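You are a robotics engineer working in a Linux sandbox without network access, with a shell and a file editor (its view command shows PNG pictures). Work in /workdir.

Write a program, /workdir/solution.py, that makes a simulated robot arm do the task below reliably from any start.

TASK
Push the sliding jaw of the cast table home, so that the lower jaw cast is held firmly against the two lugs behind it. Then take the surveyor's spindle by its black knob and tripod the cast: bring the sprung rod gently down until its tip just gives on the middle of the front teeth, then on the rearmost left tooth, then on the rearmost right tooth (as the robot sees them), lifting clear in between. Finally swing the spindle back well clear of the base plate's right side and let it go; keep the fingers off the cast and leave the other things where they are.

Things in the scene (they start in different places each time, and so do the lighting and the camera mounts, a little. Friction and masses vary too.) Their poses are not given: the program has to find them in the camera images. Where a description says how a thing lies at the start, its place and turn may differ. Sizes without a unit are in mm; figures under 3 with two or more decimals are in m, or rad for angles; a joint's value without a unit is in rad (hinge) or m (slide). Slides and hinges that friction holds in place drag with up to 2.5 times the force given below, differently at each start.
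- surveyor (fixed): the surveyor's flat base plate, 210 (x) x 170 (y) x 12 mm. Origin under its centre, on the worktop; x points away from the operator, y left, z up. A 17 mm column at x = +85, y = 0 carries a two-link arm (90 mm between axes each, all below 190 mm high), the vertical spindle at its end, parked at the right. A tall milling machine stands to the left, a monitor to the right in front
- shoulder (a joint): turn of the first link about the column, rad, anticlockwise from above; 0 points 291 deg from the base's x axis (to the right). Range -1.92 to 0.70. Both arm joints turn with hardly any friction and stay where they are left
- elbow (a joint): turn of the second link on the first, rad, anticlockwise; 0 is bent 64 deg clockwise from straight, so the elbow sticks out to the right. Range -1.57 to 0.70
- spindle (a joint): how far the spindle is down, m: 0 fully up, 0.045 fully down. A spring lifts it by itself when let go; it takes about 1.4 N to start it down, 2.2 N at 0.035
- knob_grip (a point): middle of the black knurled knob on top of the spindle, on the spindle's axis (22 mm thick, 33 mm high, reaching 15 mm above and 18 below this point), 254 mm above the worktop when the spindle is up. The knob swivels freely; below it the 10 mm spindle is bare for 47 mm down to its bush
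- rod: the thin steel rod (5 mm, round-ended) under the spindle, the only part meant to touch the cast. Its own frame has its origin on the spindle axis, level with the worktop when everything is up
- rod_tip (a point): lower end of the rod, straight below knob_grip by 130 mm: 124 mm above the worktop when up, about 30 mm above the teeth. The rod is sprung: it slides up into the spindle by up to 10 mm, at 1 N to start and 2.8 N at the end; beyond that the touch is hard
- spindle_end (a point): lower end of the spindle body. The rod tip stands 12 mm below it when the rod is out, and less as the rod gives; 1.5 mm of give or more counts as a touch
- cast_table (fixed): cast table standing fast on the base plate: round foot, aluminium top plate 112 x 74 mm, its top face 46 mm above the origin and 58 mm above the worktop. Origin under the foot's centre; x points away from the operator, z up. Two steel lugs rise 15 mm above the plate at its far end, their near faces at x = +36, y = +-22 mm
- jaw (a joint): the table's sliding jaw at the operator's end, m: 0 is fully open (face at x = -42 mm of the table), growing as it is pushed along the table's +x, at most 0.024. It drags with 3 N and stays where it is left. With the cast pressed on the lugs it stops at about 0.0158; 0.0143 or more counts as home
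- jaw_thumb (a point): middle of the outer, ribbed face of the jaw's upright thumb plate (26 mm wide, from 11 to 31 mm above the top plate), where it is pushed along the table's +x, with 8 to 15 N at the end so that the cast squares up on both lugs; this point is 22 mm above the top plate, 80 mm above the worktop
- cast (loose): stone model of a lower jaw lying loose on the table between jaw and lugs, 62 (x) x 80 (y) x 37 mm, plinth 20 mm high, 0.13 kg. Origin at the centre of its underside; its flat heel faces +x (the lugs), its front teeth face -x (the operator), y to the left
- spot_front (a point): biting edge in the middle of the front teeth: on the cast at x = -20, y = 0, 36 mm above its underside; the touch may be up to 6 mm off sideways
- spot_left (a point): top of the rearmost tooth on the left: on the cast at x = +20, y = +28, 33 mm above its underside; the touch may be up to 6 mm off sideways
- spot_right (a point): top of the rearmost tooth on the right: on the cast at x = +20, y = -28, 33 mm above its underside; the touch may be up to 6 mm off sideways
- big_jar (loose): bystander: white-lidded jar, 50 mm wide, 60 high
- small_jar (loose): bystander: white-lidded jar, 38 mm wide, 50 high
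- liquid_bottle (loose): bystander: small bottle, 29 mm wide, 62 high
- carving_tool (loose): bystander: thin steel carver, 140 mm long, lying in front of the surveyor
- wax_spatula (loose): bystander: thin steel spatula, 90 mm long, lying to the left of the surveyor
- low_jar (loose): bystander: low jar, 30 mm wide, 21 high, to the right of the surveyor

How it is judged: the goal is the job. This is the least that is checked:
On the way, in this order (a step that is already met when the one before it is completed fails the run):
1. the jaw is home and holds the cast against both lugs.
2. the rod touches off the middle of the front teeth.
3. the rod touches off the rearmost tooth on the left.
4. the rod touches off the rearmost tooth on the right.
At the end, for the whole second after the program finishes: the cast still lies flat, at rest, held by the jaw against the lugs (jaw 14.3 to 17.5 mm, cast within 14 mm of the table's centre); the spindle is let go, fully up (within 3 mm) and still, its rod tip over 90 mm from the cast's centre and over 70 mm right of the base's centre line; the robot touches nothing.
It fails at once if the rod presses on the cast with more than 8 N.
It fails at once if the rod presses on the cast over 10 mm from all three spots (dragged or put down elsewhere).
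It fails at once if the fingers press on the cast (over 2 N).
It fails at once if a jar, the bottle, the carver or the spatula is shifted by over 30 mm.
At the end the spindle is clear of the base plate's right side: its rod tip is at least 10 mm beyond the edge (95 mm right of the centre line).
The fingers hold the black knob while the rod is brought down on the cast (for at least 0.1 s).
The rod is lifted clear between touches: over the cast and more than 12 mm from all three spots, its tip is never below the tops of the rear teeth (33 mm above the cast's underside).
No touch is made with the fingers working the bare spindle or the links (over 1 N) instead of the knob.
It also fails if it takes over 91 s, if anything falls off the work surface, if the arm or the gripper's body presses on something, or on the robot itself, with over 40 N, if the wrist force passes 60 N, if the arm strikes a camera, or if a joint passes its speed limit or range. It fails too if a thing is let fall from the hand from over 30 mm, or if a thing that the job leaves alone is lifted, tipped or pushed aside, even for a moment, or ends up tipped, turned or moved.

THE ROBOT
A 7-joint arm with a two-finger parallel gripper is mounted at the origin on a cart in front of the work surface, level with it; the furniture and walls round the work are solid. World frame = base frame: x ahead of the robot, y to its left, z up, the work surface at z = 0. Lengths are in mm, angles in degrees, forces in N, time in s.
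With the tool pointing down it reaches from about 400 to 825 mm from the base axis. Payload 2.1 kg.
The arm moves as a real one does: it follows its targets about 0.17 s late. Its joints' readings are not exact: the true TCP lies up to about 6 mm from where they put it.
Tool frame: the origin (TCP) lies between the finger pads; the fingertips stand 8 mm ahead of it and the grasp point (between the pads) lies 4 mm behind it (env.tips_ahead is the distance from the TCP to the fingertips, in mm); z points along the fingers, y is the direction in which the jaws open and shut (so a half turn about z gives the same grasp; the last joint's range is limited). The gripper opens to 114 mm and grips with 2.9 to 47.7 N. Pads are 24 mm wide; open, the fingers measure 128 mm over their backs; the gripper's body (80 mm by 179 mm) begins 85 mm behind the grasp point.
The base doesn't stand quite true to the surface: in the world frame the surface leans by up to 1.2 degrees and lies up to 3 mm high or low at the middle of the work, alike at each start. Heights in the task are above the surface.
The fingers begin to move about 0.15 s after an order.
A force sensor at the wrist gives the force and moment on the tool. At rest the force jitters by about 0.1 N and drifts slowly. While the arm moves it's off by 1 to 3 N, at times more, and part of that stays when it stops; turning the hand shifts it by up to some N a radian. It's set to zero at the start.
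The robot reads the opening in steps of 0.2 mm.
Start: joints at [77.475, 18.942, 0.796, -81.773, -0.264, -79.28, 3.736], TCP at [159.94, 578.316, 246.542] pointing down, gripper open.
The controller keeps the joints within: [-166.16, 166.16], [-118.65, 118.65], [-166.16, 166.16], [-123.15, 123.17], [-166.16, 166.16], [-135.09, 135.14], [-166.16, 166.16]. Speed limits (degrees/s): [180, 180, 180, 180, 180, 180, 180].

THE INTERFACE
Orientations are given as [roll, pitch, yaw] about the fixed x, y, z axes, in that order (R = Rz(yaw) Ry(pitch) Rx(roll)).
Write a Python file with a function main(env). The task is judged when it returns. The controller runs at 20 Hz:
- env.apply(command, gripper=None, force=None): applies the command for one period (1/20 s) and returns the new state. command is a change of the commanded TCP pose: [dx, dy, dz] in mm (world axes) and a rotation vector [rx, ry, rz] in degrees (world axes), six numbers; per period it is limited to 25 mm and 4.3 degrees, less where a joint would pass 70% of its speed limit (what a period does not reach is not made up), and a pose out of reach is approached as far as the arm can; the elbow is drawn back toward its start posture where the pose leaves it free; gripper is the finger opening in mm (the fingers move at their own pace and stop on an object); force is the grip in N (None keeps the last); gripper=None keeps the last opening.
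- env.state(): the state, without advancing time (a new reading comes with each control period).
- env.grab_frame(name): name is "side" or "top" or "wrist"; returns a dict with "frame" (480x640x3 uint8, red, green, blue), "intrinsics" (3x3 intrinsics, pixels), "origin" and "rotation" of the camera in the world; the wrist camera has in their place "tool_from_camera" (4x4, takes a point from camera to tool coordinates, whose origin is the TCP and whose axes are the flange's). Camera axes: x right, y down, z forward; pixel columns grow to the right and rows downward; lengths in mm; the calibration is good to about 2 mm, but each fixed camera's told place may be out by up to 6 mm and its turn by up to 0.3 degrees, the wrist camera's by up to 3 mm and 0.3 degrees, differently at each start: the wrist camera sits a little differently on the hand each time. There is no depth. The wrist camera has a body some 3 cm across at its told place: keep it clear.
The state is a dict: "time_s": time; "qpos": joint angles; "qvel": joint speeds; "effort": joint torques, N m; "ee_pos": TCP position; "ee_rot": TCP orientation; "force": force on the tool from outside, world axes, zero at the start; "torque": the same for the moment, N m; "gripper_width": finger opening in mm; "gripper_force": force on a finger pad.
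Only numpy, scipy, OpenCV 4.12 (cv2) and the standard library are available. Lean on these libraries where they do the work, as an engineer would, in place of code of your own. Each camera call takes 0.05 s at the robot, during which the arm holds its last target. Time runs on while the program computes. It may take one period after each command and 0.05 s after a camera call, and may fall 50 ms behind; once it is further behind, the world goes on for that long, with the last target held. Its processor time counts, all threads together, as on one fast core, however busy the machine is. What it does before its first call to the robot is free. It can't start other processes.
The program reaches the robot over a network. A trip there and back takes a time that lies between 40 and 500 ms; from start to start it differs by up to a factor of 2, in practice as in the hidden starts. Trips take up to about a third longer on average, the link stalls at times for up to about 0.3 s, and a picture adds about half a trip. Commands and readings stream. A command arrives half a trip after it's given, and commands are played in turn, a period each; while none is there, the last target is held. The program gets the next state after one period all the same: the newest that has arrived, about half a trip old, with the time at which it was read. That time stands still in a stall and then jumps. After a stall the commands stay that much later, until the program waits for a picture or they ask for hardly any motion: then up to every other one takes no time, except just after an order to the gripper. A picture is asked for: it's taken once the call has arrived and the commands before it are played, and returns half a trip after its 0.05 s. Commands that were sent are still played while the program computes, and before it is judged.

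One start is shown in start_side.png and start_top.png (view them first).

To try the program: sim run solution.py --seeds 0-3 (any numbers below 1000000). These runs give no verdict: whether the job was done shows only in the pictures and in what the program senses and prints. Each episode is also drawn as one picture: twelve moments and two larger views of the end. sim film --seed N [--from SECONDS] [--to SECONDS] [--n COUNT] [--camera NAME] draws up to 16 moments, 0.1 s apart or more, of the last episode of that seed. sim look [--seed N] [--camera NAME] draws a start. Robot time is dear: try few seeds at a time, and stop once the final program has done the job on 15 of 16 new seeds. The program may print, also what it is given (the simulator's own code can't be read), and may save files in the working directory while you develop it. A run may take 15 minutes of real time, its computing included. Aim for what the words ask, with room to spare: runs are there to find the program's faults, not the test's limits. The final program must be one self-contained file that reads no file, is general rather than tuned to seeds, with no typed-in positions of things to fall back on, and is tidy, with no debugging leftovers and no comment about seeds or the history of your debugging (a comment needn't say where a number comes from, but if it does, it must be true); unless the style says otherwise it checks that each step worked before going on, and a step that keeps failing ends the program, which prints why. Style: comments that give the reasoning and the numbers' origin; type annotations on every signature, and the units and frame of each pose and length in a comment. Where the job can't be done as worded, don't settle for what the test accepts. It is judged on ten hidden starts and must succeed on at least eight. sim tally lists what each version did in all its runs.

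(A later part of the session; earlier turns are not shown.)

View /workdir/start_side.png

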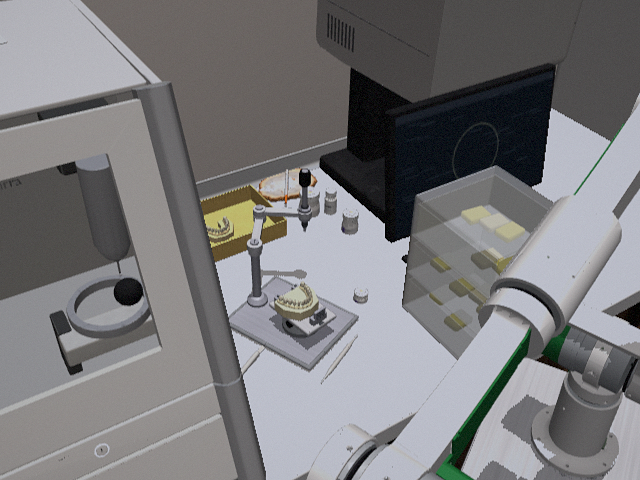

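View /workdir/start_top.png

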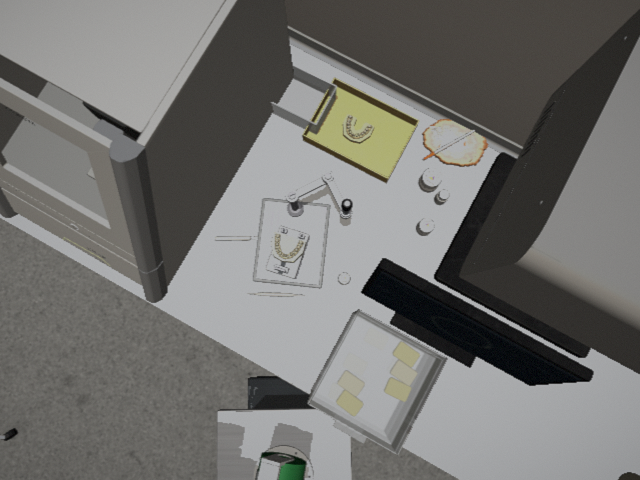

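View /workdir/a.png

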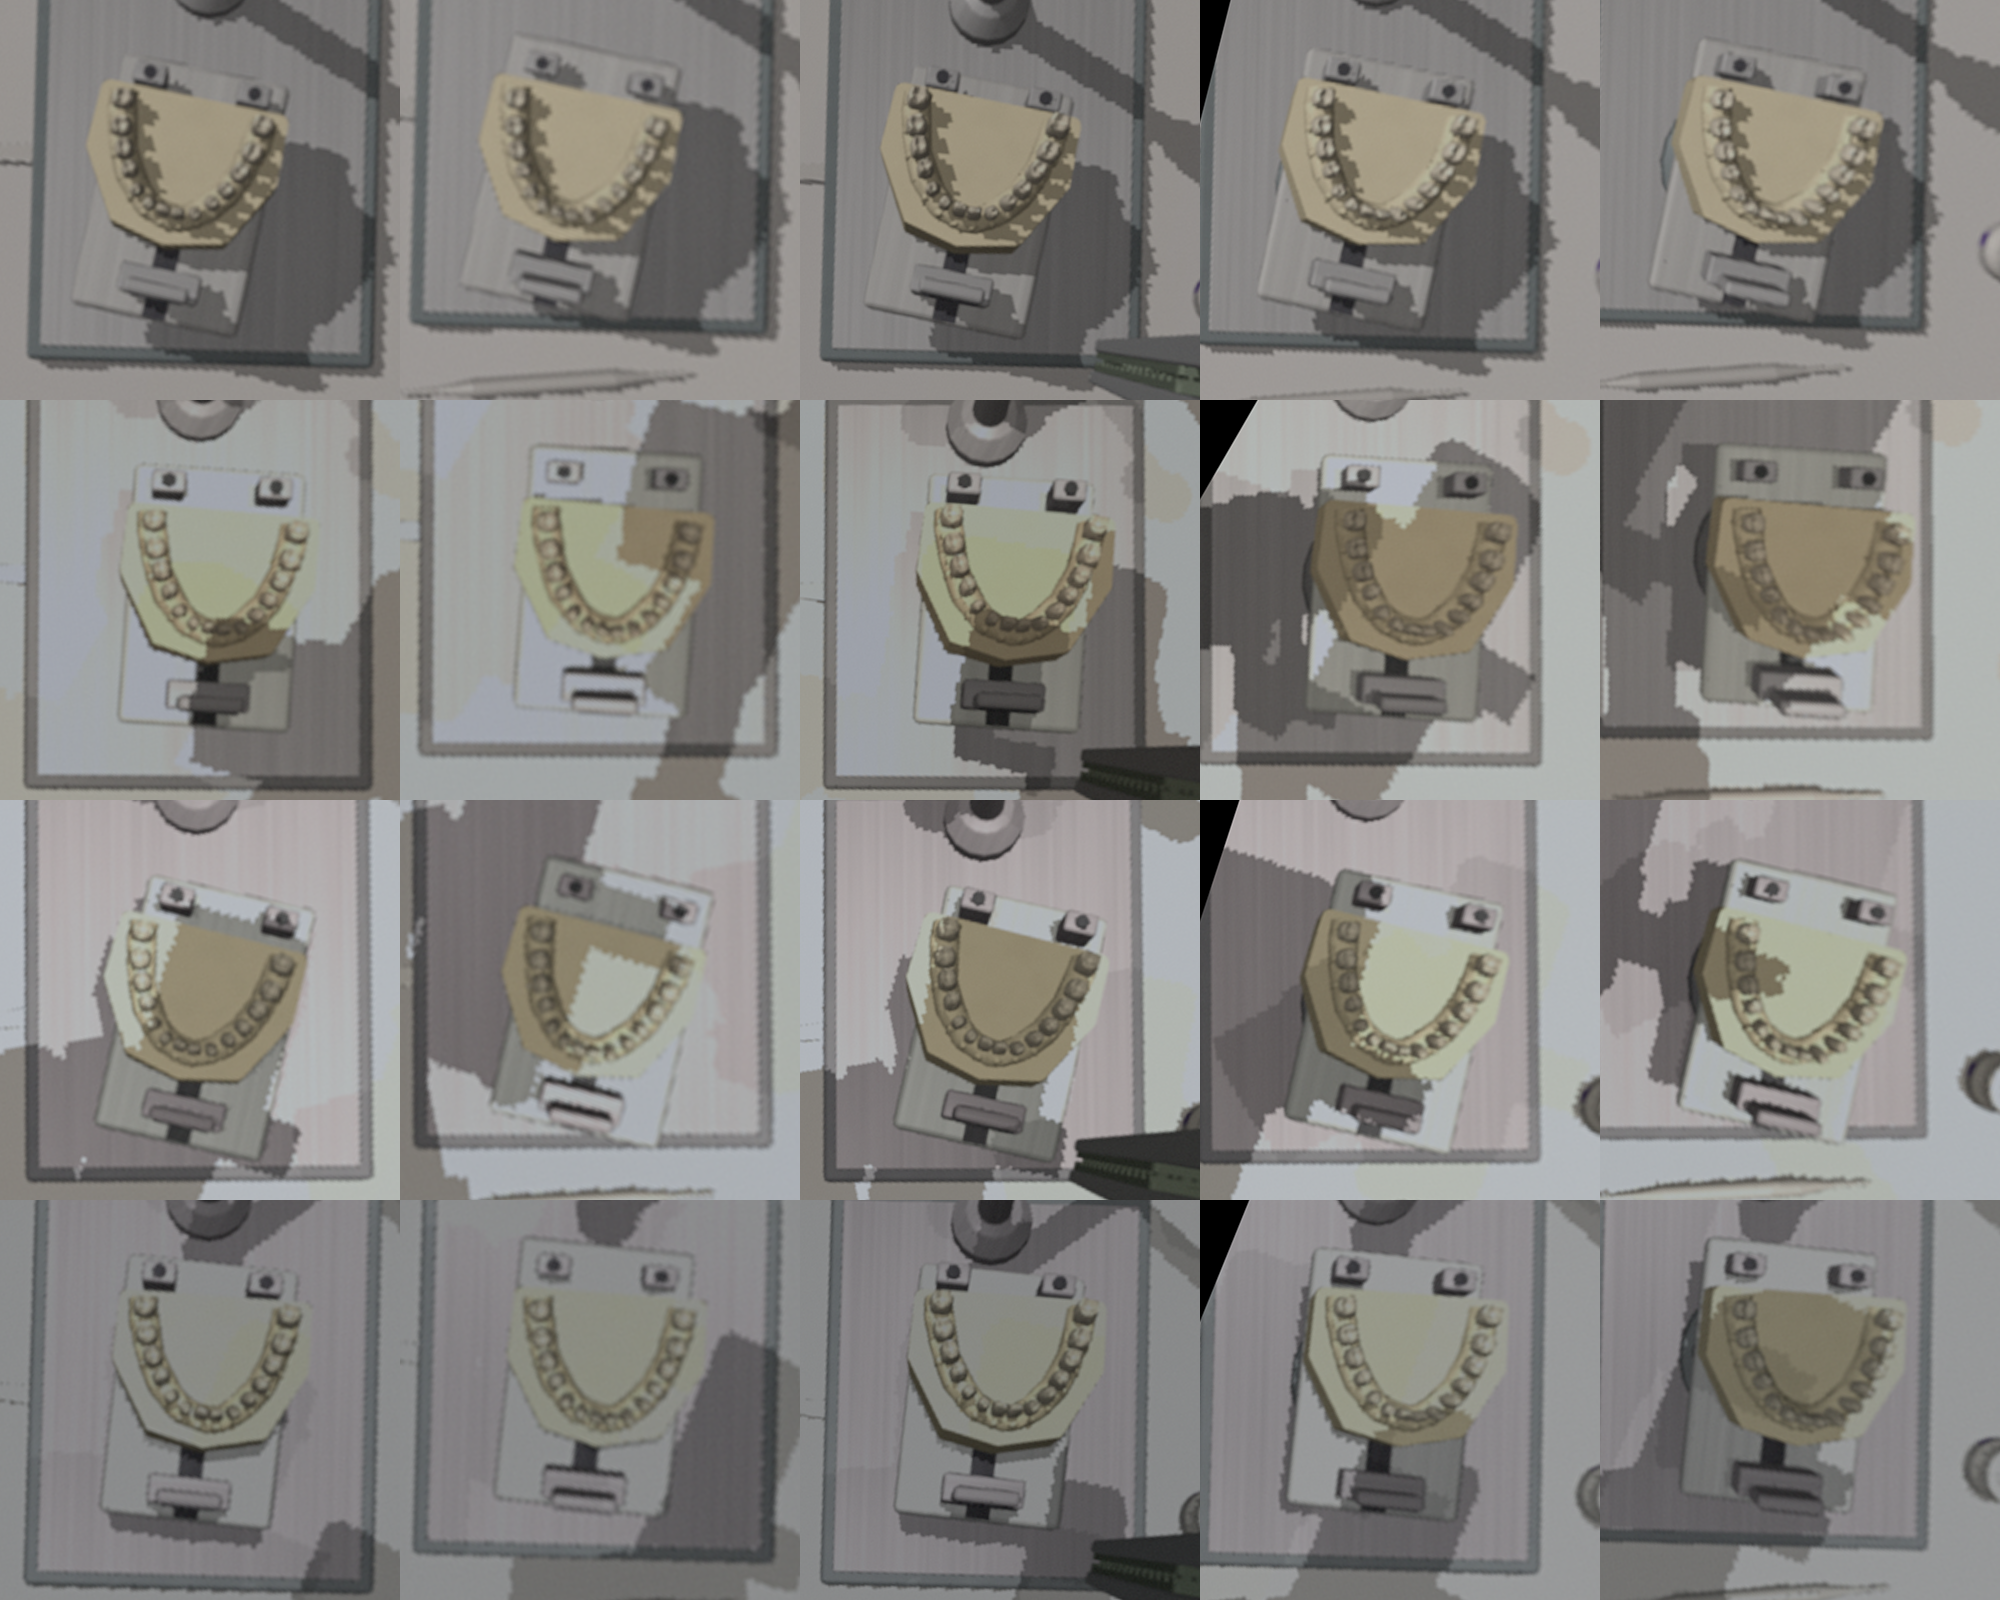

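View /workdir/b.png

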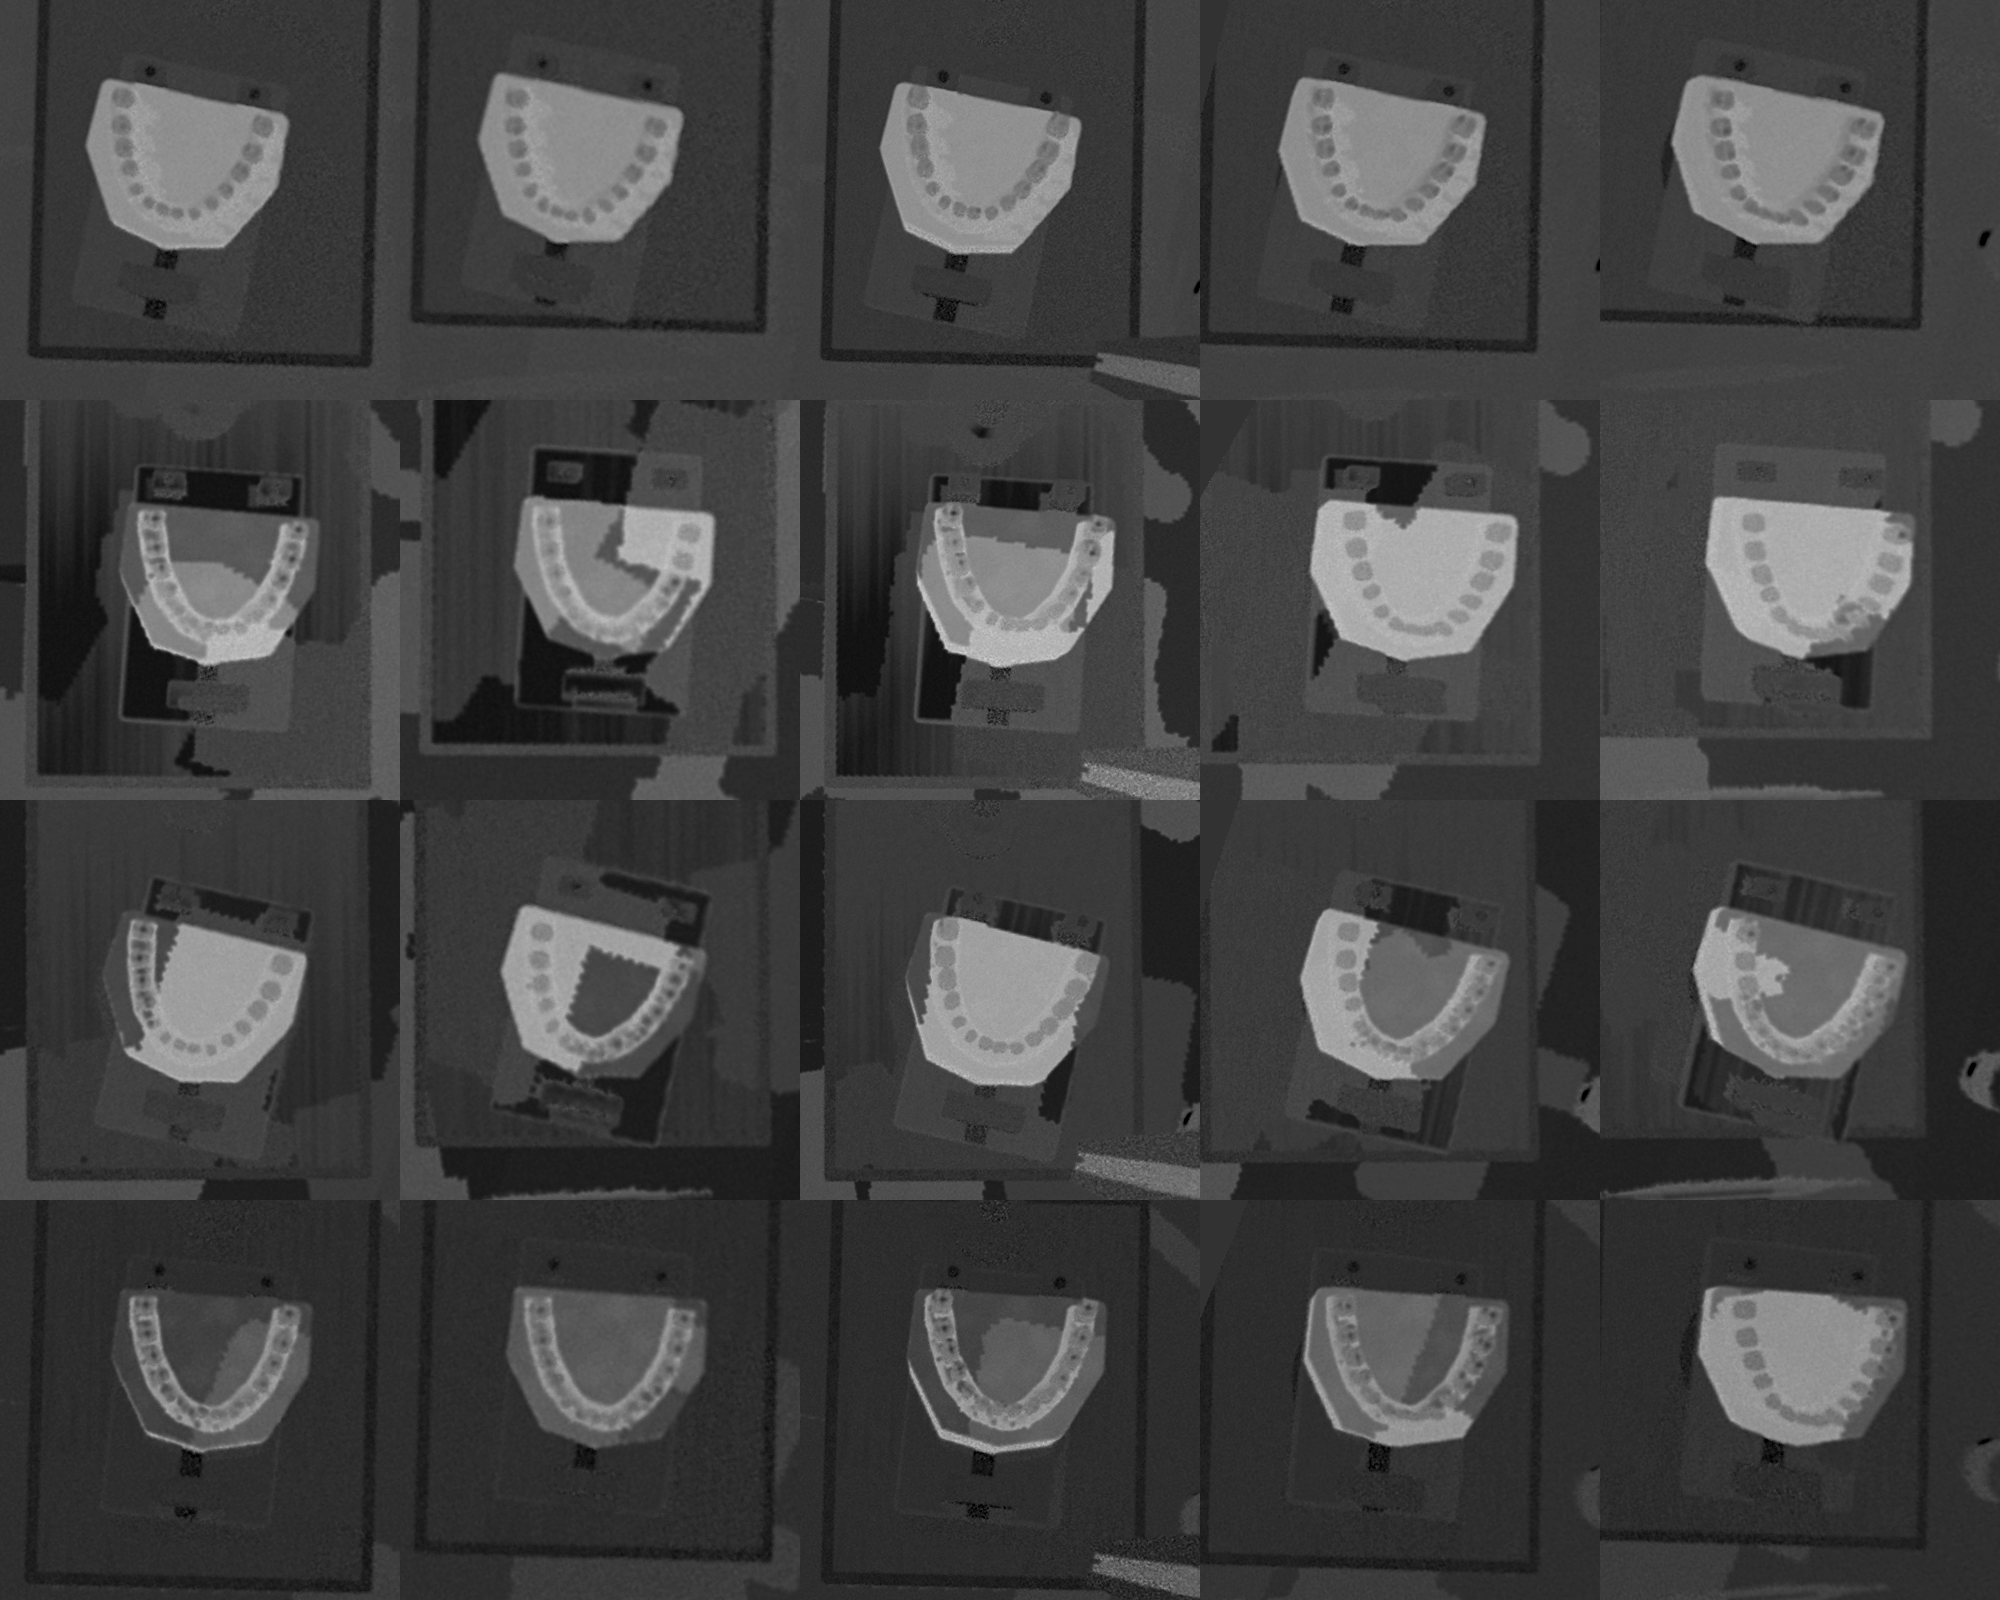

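```bash
cd /workdir; cat > part_vision.py <<'E'
from __future__ import annotations

from collections.abc import Callable, Sequence
from dataclasses import dataclass
from typing import Any

import cv2
import numpy as np
from scipy.optimize import least_squares
from scipy.spatial.transform import Rotation

Array = np.ndarray
UP = np.array([0.0, 0.0, 1.0])
PLATE_HALF = np.array([105.0, 85.0])
PLATE_TOP = 12.0
RIM_WIDTH = 5.0
COLUMN = np.array([85.0, 0.0, 0.0])
TABLE_TOP = 58.0
SCREW_X, SCREW_Y, SCREW_Z, SCREW_RADIUS = 41.0, 22.0, 73.0, 2.5
PLINTH_HEIGHT = 20.0
PLINTH = np.array([[31, 40], [3, 40], [-24, 23], [-31, 0], [-24, -23], [3, -40], [31, -40]], float)
CAP_Z, CAP_RADIUS = 269.0, 6.0


class Failure(Exception):
    """A step did not work; the message says why."""


@dataclass(frozen=True)
class Pose:
    """A frame: its origin (mm) and its turn, both in the world frame."""

    origin: Array
    turn: Rotation

    def to_world(self, local: Sequence[float] | Array) -> Array:
        """Points (..., 3), mm, from this frame to the world."""
        return np.asarray(local, float) @ self.turn.as_matrix().T + self.origin

    def to_local(self, world: Array) -> Array:
        """Points (..., 3), mm, from the world to this frame."""
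        return (world - self.origin) @ self.turn.as_matrix()

    def moved(self, shift: Sequence[float] | Array, yaw: float = 0.0) -> Pose:
        """This frame shifted along its own axes (mm), then turned about its own z (degrees)."""
        return Pose(self.to_world(shift), self.turn * Rotation.from_euler("z", yaw, degrees=True))

    def yaw_in(self, other: Pose) -> float:
        """Heading of this frame's x axis in the other frame, degrees."""
        return float((other.turn.inv() * self.turn).as_euler("xyz", degrees=True)[2])


WORLD = Pose(np.zeros(3), Rotation.identity())


class View:
    """One picture with its camera's pose in the world.

    Both channels are logarithmic, so an edge is as strong in shadow as in the light.
    """

    def __init__(self, picture: dict[str, Any], camera: Pose) -> None:
        self.camera = camera
        self.intrinsics = np.asarray(picture["intrinsics"], float)
        red, green, blue = cv2.split(cv2.log(picture["frame"].astype(np.float32) + 10.0))
        self.channels = {"light": (red + green + blue) / 3, "yellow": (red + green) / 2 - blue}

    def project(self, world: Array) -> Array:
        """Pixels (..., 2) of world points (..., 3), mm."""
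        scaled = self.camera.to_local(world) @ self.intrinsics.T
        return scaled[..., :2] / scaled[..., 2:]

    def sample(self, channel: str, pixels: Array) -> Array:
        """The channel's values at a grid of pixels (rows, columns, 2)."""
        return cv2.remap(self.channels[channel], pixels.astype(np.float32), None,
                         cv2.INTER_LINEAR, borderMode=cv2.BORDER_REPLICATE)


def square_grid(half: float, step: float) -> Array:
    """Points (n, n, 3), mm, on the plane z = 0; x grows along a row."""
    ticks = step * np.arange(-round(half / step), round(half / step) + 1)
    x, y = np.meshgrid(ticks, ticks)
    return np.dstack([x, y, np.zeros_like(x)])


def plan_view(view: View, channel: str, centre: Pose, half: float, step: float) -> Array:
    """The picture redrawn to scale (step mm a pixel) on the xy plane of `centre`."""
    return view.sample(channel, view.project(centre.to_world(square_grid(half, step))))


def dark_marks(plan: Array, size: int, limit: float) -> Array:
    """Darkness of what is narrower than `size` pixels, capped so that no one mark dominates."""
    return np.minimum(cv2.morphologyEx(plan, cv2.MORPH_BLACKHAT, np.ones((size, size))), limit)


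def match(plan: Array, centre: Pose, step: float, shape: Callable[[Array], Array], half: float,
          yaws: Sequence[float]) -> tuple[Pose, float]:
    """Best place and yaw (degrees) of a template in a plan view, and its correlation.

    `shape` gives the template's value at points (mm, the thing's frame) up to `half` mm out.
    """
    grid = square_grid(half, step)
    best, best_score = centre, -1.0
    for yaw in yaws:
        template = shape(WORLD.moved((0, 0, 0), yaw).to_local(grid)).astype(np.float32)
        scores = cv2.matchTemplate(plan.astype(np.float32), template, cv2.TM_CCOEFF_NORMED)
        _, score, _, place = cv2.minMaxLoc(scores)
        if score > best_score:
            x, y = (np.array(place) - (len(scores) - 1) / 2) * step
            best, best_score = centre.moved((x, y, 0), yaw), score
    return best, best_score


Outline = tuple[Array, Array]  # points (mm) and outward unit normals, both (n, 3), thing's frame


def polygon_outline(corners: Array, height: float) -> Outline:
    """Points every 3 mm on an anticlockwise polygon (mm), short of its rounded corners."""
    points, normals = [], []
    for start, end in zip(corners, np.roll(corners, -1, axis=0)):
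        length = np.linalg.norm(end - start)
        along = (end - start) / length
        for distance in np.linspace(4.0, length - 4.0, int(length / 3)):
            points.append([*(start + distance * along), height])
            normals.append([along[1], -along[0], 0.0])
    return np.array(points), np.array(normals)


def circle_outline(centres: Sequence[Sequence[float]], radius: float) -> Outline:
    """24 points on each of some level circles (mm)."""
    angles = np.linspace(0, 2 * np.pi, 24, endpoint=False)
    normals = np.column_stack([np.cos(angles), np.sin(angles), np.zeros_like(angles)])
    return (np.vstack([np.array(centre) + radius * normals for centre in centres]),
            np.tile(normals, (len(centres), 1)))


def find_edges(view: View, channel: str, contrast: float, pose: Pose, outline: Outline,
               reach: float) -> tuple[Array, Array, Array]:
    """Look up to `reach` pixels across an outline for its edge in the picture.

    `contrast` is the least step per pixel, positive where the inside is the higher. Returns
    the outline points that have an edge (mm, thing's frame), the edges' pixels and normals.
    """
    points, normals = outline
    pixels = view.project(pose.to_world(points))
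    along = view.project(pose.to_world(points + np.cross(UP, normals))) - pixels
    along /= np.linalg.norm(along, axis=1, keepdims=True)
    across = np.column_stack([-along[:, 1], along[:, 0]])  # outward, as seen from above
    offsets = np.arange(-reach - 0.5, reach + 0.51, 0.25)
    lines = pixels[:, None] + offsets[:, None] * across[:, None]
    # Three lines side by side average out the noise and the pixels' staircase.
    profile = np.mean([view.sample(channel, lines + side * along[:, None]) for side in (-1, 0, 1)], axis=0)
    if channel == "light":
        profile = np.exp(profile - profile.mean(axis=1, keepdims=True))
    fall = np.sign(contrast) * (profile[:, :-4] - profile[:, 4:])  # over one pixel
    fall = cv2.GaussianBlur(fall, (9, 1), 2.0)
    peak = fall.argmax(axis=1)
    height, width = view.channels[channel].shape
    found = ((fall.max(axis=1) > abs(contrast)) & (peak > 0) & (peak < fall.shape[1] - 1)
             & np.all((pixels > reach) & (pixels < np.array([width, height]) - reach), axis=1))
    edges = pixels + offsets[2:-2][peak, None] * across
    return points[found], edges[found], across[found]


def fit_outline(views: Sequence[View], channel: str, contrast: float, pose: Pose,
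                outline: Callable[[Array], Outline], free: Sequence[int]) -> tuple[Pose, float]:
    """Refine a pose until the thing's outline lies on the edges in all the views.

    `outline` gives the outline seen from a camera place (mm, thing's frame). `free` picks what
    may change from x, y, z, roll, pitch, yaw. Also returns the share of the outline that has
    an edge within one pixel.
    """
    def adjusted(values: Array) -> Pose:
        change = np.zeros(6)
        change[list(free)] = values
        return Pose(pose.to_world(change[:3]), pose.turn * Rotation.from_rotvec(change[3:], degrees=True))

    def misses(values: Array) -> Array:
        trial = adjusted(values)
        return np.concatenate([np.sum((view.project(trial.to_world(points)) - pixels) * across, axis=1)
                               for view, (points, pixels, across) in zip(views, edges)])

    for reach in (5.0, 3.0, 2.0):
        outlines = [outline(pose.to_local(view.camera.origin)) for view in views]
        edges = [find_edges(view, channel, contrast, pose, lines, reach) for view, lines in zip(views, outlines)]
        if sum(len(points) for points, _, _ in edges) < 12:
            return pose, 0.0
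        fit = least_squares(misses, np.zeros(len(free)), loss="cauchy", f_scale=reach / 4, max_nfev=12)
        pose = adjusted(fit.x)
    return pose, float(np.sum(np.abs(fit.fun) < 1.0) / sum(len(points) for points, _ in outlines))


def rim_shape(points: Array) -> Array:
    """Template of the base plate's dark rim."""
    outside = np.max(np.abs(points[..., :2]) - (PLATE_HALF - RIM_WIDTH / 2), axis=-1)
    return np.exp(-0.5 * (outside / 3.0) ** 2)


def rim_outline(_camera: Array) -> Outline:
    """The rim's inner edge, which unlike the outer one is the same line from every side."""
    corners = (PLATE_HALF - RIM_WIDTH) * np.array([[1, 1], [-1, 1], [-1, -1], [1, -1]])
    return polygon_outline(corners, PLATE_TOP)


def plinth_shape(points: Array) -> Array:
    """Template of the cast's plinth, filled."""
    inside = np.ones(points.shape[:2], bool)
    for start, end in zip(PLINTH, np.roll(PLINTH, -1, axis=0)):
        inside &= (points[..., :2] - start) @ [end[1] - start[1], start[0] - end[0]] < 0
    return inside


def plinth_outline(camera: Array) -> Outline:
    """The plinth's silhouette: the foot of each wall that faces the camera, else its top."""
    points, normals = polygon_outline(PLINTH, PLINTH_HEIGHT)
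    points[np.sum((camera - points) * normals, axis=1) > 0, 2] = 0.0
    return points, normals


def screws_shape(points: Array) -> Array:
    """Template of the two screws, about the point midway between them."""
    distance = np.hypot(points[..., 0], np.abs(points[..., 1]) - SCREW_Y)
    return np.exp(-0.5 * (distance / 2.0) ** 2)


def screws_outline(_camera: Array) -> Outline:
    """The two screw heads, in the table's frame."""
    return circle_outline([(SCREW_X, side * SCREW_Y, SCREW_Z) for side in (1, -1)], SCREW_RADIUS)


def cap_shape(points: Array) -> Array:
    """Template of the knob's top: a light cap in a black ring."""
    return -np.exp(-0.5 * ((np.hypot(points[..., 0], points[..., 1]) - 8.5) / 2.0) ** 2)


def cap_outline(_camera: Array) -> Outline:
    """The cap's edge, about its own centre."""
    return circle_outline([(0, 0, 0)], CAP_RADIUS)


def find_plate(views: Sequence[View], guess: Pose) -> tuple[Pose, float]:
    centre = guess.moved((0, 0, PLATE_TOP))
    plan = np.mean([dark_marks(plan_view(view, "light", centre, 150, 1.5), 9, 0.2) for view in views], axis=0)
    rough, s = match(plan, centre, 1.5, rim_shape, 120, np.arange(-3, 3.1, 1.0))
    return *fit_outline(views, "light", 0.02, rough.moved((0, 0, -PLATE_TOP)), rim_outline, range(6)), s


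def find_cast(views, plate):
    centre = plate.moved((-15, 0, TABLE_TOP + PLINTH_HEIGHT / 2))
    plan = np.mean([plan_view(view, "yellow", centre, 100, 1.5) for view in views], axis=0)
    rough, s = match(plan, centre, 1.5, plinth_shape, 54, np.arange(-36, 37, 3.0))
    return *fit_outline(views, "yellow", 0.01, rough.moved((0, 0, -PLINTH_HEIGHT / 2)), plinth_outline, (0, 1, 2, 5)), s


def find_table(views, cast):
    centre = cast.moved((SCREW_X, 0, SCREW_Z - TABLE_TOP))
    plan = np.mean([dark_marks(plan_view(view, "light", centre, 46, 0.5), 15, 0.4) for view in views], axis=0)
    rough, s = match(plan, centre, 0.5, screws_shape, 30, np.arange(-15, 16, 1.5))
    return *fit_outline(views, "light", -0.05, rough.moved((-SCREW_X, 0, -SCREW_Z)), screws_outline, (0, 1, 2, 5)), s


def find_cap(views, guess, free=(0,1,2)):
    ps=[]
    for view in views:
        rough, s = match(plan_view(view, "light", guess, 40, 0.5), guess, 0.5, cap_shape, 11, [0.0])
        ps.append(fit_outline([view], "light", 0.1, rough, cap_outline, (0,1))[0])
    return *fit_outline(views, "light", 0.1, ps[-1], cap_outline, free), s, [p.origin for p in ps]
E
cat > t3.py <<'E'
import pickle,glob,time
exec(open('lib.py').read()+open('coarse.py').read())
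import part_vision as V
from part_vision import *
np.set_printoptions(precision=2,suppress=True,linewidth=200)
def wv(p):
    T=np.array(p['wrist']['tool_from_camera']); t=Pose(p['s']['ee_pos'],Rotation.from_euler('xyz',p['s']['ee_rot'],degrees=True))
    return View(p['wrist'],Pose(t.to_world(T[:3,3]),t.turn*Rotation.from_matrix(T[:3,:3])))
def resid(views,ch,c,pose,ol,key):
    out={}
    for v in views:
        pts,px,ac=find_edges(v,ch,c,pose,ol(pose.to_local(v.camera.origin)),3.)
        r=np.sum((px-v.project(pose.to_world(pts)))*ac,1)*v.camera.to_local(pose.to_world(pts))[:,2]/338.5
        for p,x in zip(pts,r): out.setdefault(key(p),[]).append(x)
    return {k:round(float(np.median(x)),2) for k,x in sorted(out.items())}
def side(p):
    return int(np.argmin([abs(np.cross(np.r_[b-a,0],np.r_[p[:2]-a,0])[2]) for a,b in zip(V.PLINTH,np.roll(V.PLINTH,-1,0))])),int(p[2])
if __name__=='__main__':
  for f in sorted(glob.glob('d/p2*')):
    P=pickle.load(open(f,'rb'))[0]; b,yaw,knob,*_=coarse(P[0]['top']); b[2]=0
    vs=[wv(p) for p in P[1:]]; t=time.process_time()
    pl,q,s=find_plate(vs[:3],WORLD.moved(b,yaw)); print('plate',pl.origin,pl.turn.apply(UP)*57.3,q,s, pl.origin-b)
    print(resid(vs[:3],'light',.02,pl,rim_outline,lambda p:(int(p[0]/99),int(p[1]/79))))
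    for v in vs[:6]: p1=fit_outline([v],'light',.02,pl,rim_outline,range(6))[0]; print('   ',pl.to_local(p1.origin),p1.turn.apply(UP)*57.3)
    for sel in (vs[:3],vs[4:6],vs):
        c,q,s=find_cast(sel,pl); print('cast',pl.to_local(c.origin),c.yaw_in(pl),q,s)
    print(resid(vs,'yellow',.01,c,plinth_outline,side))
    for sel in (vs[:3],vs[4:6]):
        tb,q,s=find_table(sel,c); print('table',pl.to_local(tb.origin),tb.yaw_in(pl),q,s,tb.to_local(c.origin))
    print(resid(vs[4:6],'light',-.05,tb,screws_outline,lambda p:int(p[1]//22)))
    k=pl.to_local(knob);k[2]=269
    cp,q,s,ps=find_cap(vs[6:8],pl.moved(k)); print('cap',pl.to_local(cp.origin),q,s,[pl.to_local(p) for p in ps],k)
    print(resid(vs[6:8],'light',.1,cp,cap_outline,lambda p:0),time.process_time()-t)
E
python3 t3.py
```

```text
plate [603.45 -58.96 -15.07] [ 0.52 -0.04 57.3 ] 0.7366946778711485 0.5042425990104675 [  9.45  -6.96 -15.07]
{(-1, 0): 0.0, (0, -1): -0.3, (0, 1): 0.0, (1, 0): 0.0}
    [-0.09  0.05  0.23] [ 0.5 -0.2 57.3]
    [ 0.48 -0.15 -1.2 ] [ 0.29  0.5  57.3 ]
    [-0.77  2.17 -2.34] [ 0.97 -0.45 57.29]
    [0.41 1.39 1.36] [ 0.48  0.19 57.3 ]
    [ 0.04 -1.38  1.74] [ 0.48  0.03 57.3 ]
    [-1.03 -1.07  2.21] [ 0.78 -0.2  57.29]
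cast [-24.73  12.35  69.72] -10.146038334424087 0.6875 0.9106051325798035
cast [-24.94  13.29  73.33] -10.428412038994793 0.7125 0.8564335107803345
cast [-24.9   12.66  69.81] -10.254174065576427 0.634375 0.9136165976524353
{(0, 0): -0.75, (0, 20): 0.08, (1, 0): 0.89, (1, 20): 1.12, (2, 0): 0.51, (2, 20): 0.24, (3, 0): 0.53, (3, 20): 0.24, (4, 0): 2.01, (4, 20): 0.27, (5, 20): -1.25, (6, 0): 0.0, (6, 20): 0.47}
table [-25.85  11.27   5.35] -10.829194077818554 0.7916666666666666 0.3797387480735779 [ 0.68  1.54 64.46]
table [-26.97  11.1   10.19] -10.510405405709665 1.0 0.3808811604976654 [ 1.75  1.91 59.62]
{-2: 0.0, -1: -0.22, 0: 0.0, 1: 0.1}
cap [  41.66 -110.92  282.55] 1.0 0.5593461394309998 [array([  43.46, -101.2 ,  269.  ]), array([  40.3 , -120.43,  269.  ])] [  33.46 -107.2   269.  ]
{0: 0.18} 3.507939549
plate [ 550.95 -105.36  -13.06] [ 0.79 -0.82 57.29] 0.742296918767507 0.5877836346626282 [ -3.05  -5.36 -13.06]
{(-1, 0): 0.0, (0, -1): -0.3, (0, 1): 0.0, (1, 0): 0.0}
    [-0.46  0.06  0.33] [ 0.79 -0.8  57.29]
    [ 0.8  -0.08 -0.61] [ 0.34 -0.37 57.3 ]
    [-0.26  2.36 -2.24] [ 1.41 -0.91 57.28]
    [1.96 0.84 1.88] [ 0.43 -0.23 57.3 ]
    [ 0.49 -0.82  1.84] [ 0.64 -0.39 57.3 ]
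    [-0.54 -0.27  1.63] [ 1.12 -0.25 57.29]
cast [-17.41   0.78  68.46] -4.61523731931716 0.7083333333333334 0.8797116279602051
cast [-16.81   0.88  70.14] -4.638927584487929 0.8125 0.888736367225647
cast [-16.73   1.22  68.31] -4.791574665661608 0.696875 0.9123508334159851
{(0, 0): -1.15, (0, 20): 0.0, (1, 0): -0.22, (1, 20): 1.0, (2, 0): 0.24, (2, 20): 0.28, (3, 0): 0.75, (3, 20): 0.0, (4, 20): 0.74, (5, 20): -0.35, (6, 0): 0.29, (6, 20): -0.33}
table [-14.46  -0.02   7.72] -3.7487804963228983 0.7569444444444444 0.5382397174835205 [-2.35  1.09 60.58]
table [-14.26   0.22  10.63] -3.4238197432668884 1.0 0.6089490652084351 [-2.52  0.85 57.68]
{-2: 0.24, -1: 0.0, 0: 0.1, 1: 0.21}
cap [  54.16 -119.02  269.  ] 0.0 0.44948509335517883 [array([  35.66, -112.02,  269.  ]), array([  54.16, -119.02,  269.  ])] [  52.66 -122.52  269.  ]
{0: 0.0} 2.6063204619999993
plate [497.15   6.53 -14.73] [ 1.03 -0.2  57.29] 0.7086834733893558 0.5163204073905945 [  1.15  -1.47 -14.73]
{(-1, 0): 0.0, (0, -1): -0.3, (0, 1): -0.14, (1, 0): 0.0}
    [-0.26 -1.57 -0.03] [ 0.71 -0.67 57.29]
    [ 1.25  0.14 -0.6 ] [ 0.44  0.13 57.3 ]
    [-0.15  0.38 -1.74] [ 1.29 -0.8  57.28]
    [ 1.43 -2.22  2.14] [ 0.61 -0.13 57.3 ]
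    [ 0.77 -3.24  1.05] [ 0.55 -0.4  57.3 ]
    [-0.44 -3.23  1.29] [ 0.84 -0.54 57.29]
cast [-30.15   3.27  68.25] -13.864794678750505 0.7833333333333333 0.8979679346084595
cast [-29.8    2.37  70.81] -14.356725710679349 0.79375 0.8722842931747437
cast [-29.83   2.86  69.67] -14.69577974576389 0.6953125 0.9147481322288513
{(0, 0): -1.36, (0, 20): 0.0, (1, 0): -0.46, (1, 20): 0.91, (2, 0): 0.09, (2, 20): 0.0, (3, 0): 0.31, (3, 20): 0.24, (4, 20): 0.54, (5, 20): -0.96, (6, 0): 0.31, (6, 20): 0.0}
table [-28.27  -1.9   10.21] -12.918439057830579 0.9375 0.5130125880241394 [-2.58  4.29 59.46]
table [-25.4    4.1    6.17] -12.711116592912967 0.5520833333333334 0.5049302577972412 [-4.05 -2.19 63.49]
{-2: 0.46, -1: -0.69, 0: -0.21, 1: 0.0}
cap [  81.84 -139.4   279.39] 1.0 0.4746954143047333 [array([  84.94, -127.84,  269.  ]), array([  79.72, -146.43,  269.  ])] [  79.94 -134.84  269.  ]
{0: 0.17} 2.595899517000001
plate [558.62 -69.04 -11.93] [ 1.2  -1.53 57.27] 0.6918767507002801 0.5576802492141724 [ -3.38  -5.04 -11.93]
{(-1, 0): 0.0, (0, -1): -0.6, (0, 1): -0.27, (1, 0): -0.29}
    [-0.18 -0.25 -0.57] [ 0.81 -1.01 57.29]
    [ 1.09  0.04 -1.67] [ 0.46 -0.78 57.29]
    [-0.85  1.91 -2.98] [ 1.57 -1.53 57.26]
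    [2.11 1.37 1.21] [ 0.61 -0.3  57.3 ]
    [ 0.74 -0.62  0.79] [ 0.85 -0.89 57.29]
    [-0.46 -0.3   1.21] [ 1.1  -0.83 57.28]
cast [-13.7    4.59  68.95] -4.07498531938916 0.6916666666666667 0.8741062879562378
cast [-13.25   4.11  66.44] -5.496085430497642 0.7 0.914696991443634
cast [-12.95   5.15  69.47] -2.6375067750851997 0.675 0.9277677536010742
{(0, 0): -1.35, (0, 20): -0.39, (1, 0): -0.25, (1, 20): 1.13, (2, 0): 0.23, (2, 20): 0.46, (3, 0): 0.43, (3, 20): 0.0, (4, 20): 0.71, (5, 20): -0.52, (6, 0): 0.0, (6, 20): 0.21}
table [-13.11   6.6    7.62] -4.784086500274257 0.8402777777777778 0.4827355742454529 [ 0.28 -1.43 61.85]
table [-13.13   7.4   10.79] -4.756913635319951 0.9375 0.4854344129562378 [ 0.36 -2.22 58.68]
{-2: 0.24, -1: 0.0, 0: -0.01, 1: 0.41}
cap [  84.01 -112.14  277.7 ] 0.0 0.4259021580219269 [array([  80.87, -119.97,  269.  ]), array([  82.38, -121.46,  269.  ])] [  82.38 -123.46  269.  ]
{0: 0.46} 3.137925318999999
```

```bash
cd /workdir; cat > t4.py <<'E'
from t3 import *
import sys
V.RIM_WIDTH=7.
data=[]
for f in sorted(glob.glob(sys.argv[1])):
    P=pickle.load(open(f,'rb'))[0]; b,yaw,knob,*_=coarse(P[0]['top']); b[2]=0
    vs=[wv(p) for p in P[1:]]
    pl,q,s=find_plate(vs[:3],WORLD.moved(b,yaw)); c=find_cast(vs,pl)[0]
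    E=[]
    for v in vs:
        p1=fit_outline([v],'light',.02,pl,rim_outline,range(6))[0]
        e=find_edges(v,'light',.02,p1,rim_outline(0),2.5)
        c1=fit_outline([v],'yellow',.01,c,plinth_outline,(0,1,5))[0]
        e2=find_edges(v,'yellow',.01,c1,plinth_outline(c1.to_local(v.camera.origin)),3.5)
        E.append((e,e2,np.array([side(p)[0] for p in e2[0]])))
    data.append((vs,pl,c,E))
nrm=np.array([[b[1]-a[1],a[0]-b[0],0] for a,b in zip(V.PLINTH,np.roll(V.PLINTH,-1,0))]);nrm/=np.linalg.norm(nrm,axis=1)[:,None]
def res(x,free,show=False):
    g=x[:40]*free; r=[]
    for i,(vs,pl,c,E) in enumerate(data):
        y=x[40+i*16:56+i*16]; P=Pose(pl.to_world(y[:3]),pl.turn*Rotation.from_rotvec(y[3:6],degrees=True))
        l=pl.to_local(c.origin); C=P.moved((l[0]+y[6],l[1]+y[7],58),c.yaw_in(pl)+y[8])
        if show: print(P.origin,P.turn.apply(UP)*57.3,y[9:15])
        rr=[]
        for v,(e,e2,sd) in zip(vs,E):
            cam=Pose(v.camera.to_world(y[12:15]),v.camera.turn*Rotation.from_rotvec(y[9:12],degrees=True))
            def pj(W):
                p=cam.to_local(W); n=p[:,:2]/p[:,2:]; n=n*(1+g[2]*(n**2).sum(1,keepdims=True)); return n*338.507*(1+g[3])+v.intrinsics[:2,2]+g[4:6]
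            pts=e[0].copy(); pts[:,:2]+=(abs(pts[:,:2])>[97.5,77.5])*np.sign(pts[:,:2])*g[:2]; pts[:,2]+=g[6]
            a=np.sum((pj(P.to_world(pts))-e[1])*e[2],1)
            pts=e2[0].copy(); k=np.array([0,1,2,2,1,0,3])[sd]; tang=np.cross(UP,nrm[sd])*np.where(sd>2,-1,1)[:,None]
            pts+=nrm[sd]*(g[7+k]+g[11+k]*(k<3)*np.sum(pts*tang,1)/50+g[15]*(pts[:,2]<1))[:,None]
            b=np.sum((pj(C.to_world(pts))-e2[1])*e2[2],1); r+=[a,b]; rr.append((np.median(abs(a)),np.median(abs(b))))
        if show: print(np.array(rr).T)
        r.append(y[9:12]/.3);r.append(y[12:15]/2); r.append(y[15:])
    return np.concatenate(r+[x[:40]*1e-3])
for extra in ([],[2],[2,3],[2,3,4,5,6]):
    free=np.zeros(40);free[[0,1,7,8,9,10,11,12,13,15]+extra]=1
    f=least_squares(res,np.zeros(40+16*len(data)),args=(free,),loss='cauchy',f_scale=.5,max_nfev=15,x_scale='jac')
    print(extra,f.cost,np.round(f.x[:16],4).tolist()); res(f.x,free,True)
E
time python3 t4.py 'd/p2*'
```

```text
[] 422.2106626928753 [-0.2618, -0.2701, -0.0, -0.0, 0.0, 0.0, 0.0, 0.0122, -1.1885, -4.0203, 4.9166, 1.7274, 2.5368, -2.9416, 0.0, -0.3789]
[576.66 -40.04  -3.48] [ 2.02  0.97 57.26] [ -0.77  -0.24  -0.37 -28.79  -6.05  -3.57]
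[[0.26 1.13 0.14 0.19 0.22 0.21 0.11 0.16]
 [0.35 0.89 0.2  0.31 0.17 0.33 0.29 0.3 ]]
[545.72 -99.6   -4.14] [ 1.17  0.88 57.28] [-0.74  0.08 -0.48 -5.99 -6.07 -0.49]
[[0.25 0.54 0.15 0.1  0.16 0.13 0.13 0.29]
 [0.26 0.28 0.32 0.23 0.19 0.37 0.4  0.31]]
[503.62   4.01  -0.92] [ 0.94  0.16 57.29] [-0.1   0.42 -0.52  5.31 -0.17 -3.52]
[[0.16 0.11 0.36 0.15 0.07 0.07 0.25 0.03]
 [0.18 0.16 0.89 0.25 0.15 0.25 0.48 0.46]]
[546.68 -61.41  -4.55] [ 1.2   0.85 57.28] [ -0.8    0.4   -0.22 -15.6   -5.39   1.21]
[[0.24 0.34 0.17 0.09 0.09 0.18 0.18 0.4 ]
 [0.38 0.34 0.21 0.25 0.23 0.18 0.35 0.4 ]]
[2] 417.5342724664929 [-0.2322, -0.2139, -0.0032, 0.0, -0.0, 0.0, -0.0, 0.0157, 0.5402, -0.9011, 1.6534, 1.6949, 2.5096, -2.9104, -0.0, -0.3742]
[574.49 -38.36  -3.82] [ 1.94  0.97 57.26] [ -0.84  -0.23  -0.35 -31.61  -7.03  -3.32]
[[0.26 1.07 0.1  0.2  0.24 0.23 0.12 0.14]
 [0.36 0.92 0.2  0.34 0.18 0.31 0.29 0.27]]
[545.13 -99.47  -4.49] [ 1.15  0.87 57.28] [-0.84  0.1  -0.45 -6.81 -6.75 -0.02]
[[0.29 0.46 0.1  0.07 0.18 0.14 0.17 0.29]
 [0.29 0.23 0.34 0.28 0.18 0.34 0.43 0.3 ]]
[502.5    4.56  -1.13] [ 0.9   0.17 57.29] [-0.21  0.46 -0.5   3.8  -0.86 -3.22]
[[0.15 0.15 0.49 0.14 0.08 0.09 0.24 0.06]
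 [0.19 0.19 0.95 0.23 0.16 0.25 0.42 0.39]]
[545.22 -60.84  -5.02] [ 1.19  0.88 57.28] [ -0.94   0.43  -0.19 -17.43  -6.34   1.73]
[[0.3  0.26 0.19 0.1  0.11 0.18 0.19 0.38]
 [0.4  0.33 0.22 0.27 0.23 0.16 0.36 0.4 ]]
[2, 3] 417.19304133508365 [-0.2517, -0.217, -0.003, 0.0013, -0.0, -0.0, -0.0, 0.0255, 0.3933, -1.1646, 1.9491, 1.7002, 2.5016, -2.9069, 0.0, -0.3886]
[575.25 -38.58  -3.76] [ 1.91  0.92 57.26] [ -0.81  -0.24  -0.35 -30.79  -6.97  -3.79]
[[0.25 1.08 0.1  0.19 0.24 0.24 0.11 0.14]
 [0.34 0.91 0.2  0.3  0.18 0.3  0.29 0.27]]
[545.22 -99.34  -4.47] [ 1.16  0.84 57.28] [-0.82  0.08 -0.46 -6.61 -6.77 -0.48]
[[0.31 0.46 0.1  0.08 0.18 0.14 0.17 0.27]
 [0.29 0.23 0.33 0.26 0.19 0.34 0.43 0.31]]
[502.83   4.7   -1.12] [ 0.89  0.13 57.29] [-0.17  0.44 -0.51  4.17 -0.93 -3.69]
[[0.15 0.15 0.49 0.15 0.08 0.08 0.23 0.08]
 [0.2  0.18 0.94 0.23 0.16 0.25 0.42 0.41]]
[545.52 -60.72  -4.97] [ 1.19  0.83 57.28] [ -0.91   0.41  -0.2  -17.06  -6.35   1.24]
[[0.31 0.26 0.2  0.09 0.11 0.18 0.18 0.37]
 [0.39 0.32 0.23 0.27 0.23 0.16 0.36 0.4 ]]
[2, 3, 4, 5, 6] 408.12062394776143 [-0.1952, -0.1839, -0.0022, 0.001, 1.2839, -1.299, -0.6066, -0.0724, -0.3394, -2.3734, 3.0167, 1.6905, 2.5014, -2.8125, 0.0, -0.2478]
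[577.23 -38.68  -3.19] [ 1.73  0.79 57.27] [ -0.53  -0.07  -0.37 -28.73  -7.29  -3.44]
[[0.22 1.1  0.06 0.15 0.26 0.28 0.15 0.14]
 [0.3  0.93 0.21 0.34 0.18 0.34 0.29 0.28]]
[545.96 -98.99  -3.72] [ 1.06  0.67 57.29] [-0.52  0.19 -0.49 -5.44 -6.66 -0.29]
[[0.29 0.51 0.11 0.09 0.12 0.15 0.18 0.25]
 [0.28 0.3  0.27 0.33 0.17 0.33 0.42 0.29]]
[503.67   5.7   -0.7 ] [ 0.81 -0.03 57.29] [ 0.06  0.5  -0.52  5.37 -2.01 -3.52]
[[0.18 0.13 0.41 0.15 0.1  0.09 0.24 0.07]
 [0.23 0.2  0.75 0.23 0.15 0.29 0.42 0.32]]
[547.01 -60.43  -4.23] [ 1.06  0.66 57.29] [ -0.58   0.52  -0.23 -15.24  -6.34   1.39]
[[0.31 0.31 0.16 0.09 0.13 0.12 0.16 0.32]
 [0.4  0.39 0.21 0.27 0.21 0.16 0.45 0.43]]

real	1m52.686s
user	2m32.459s
sys	0m1.917s
```

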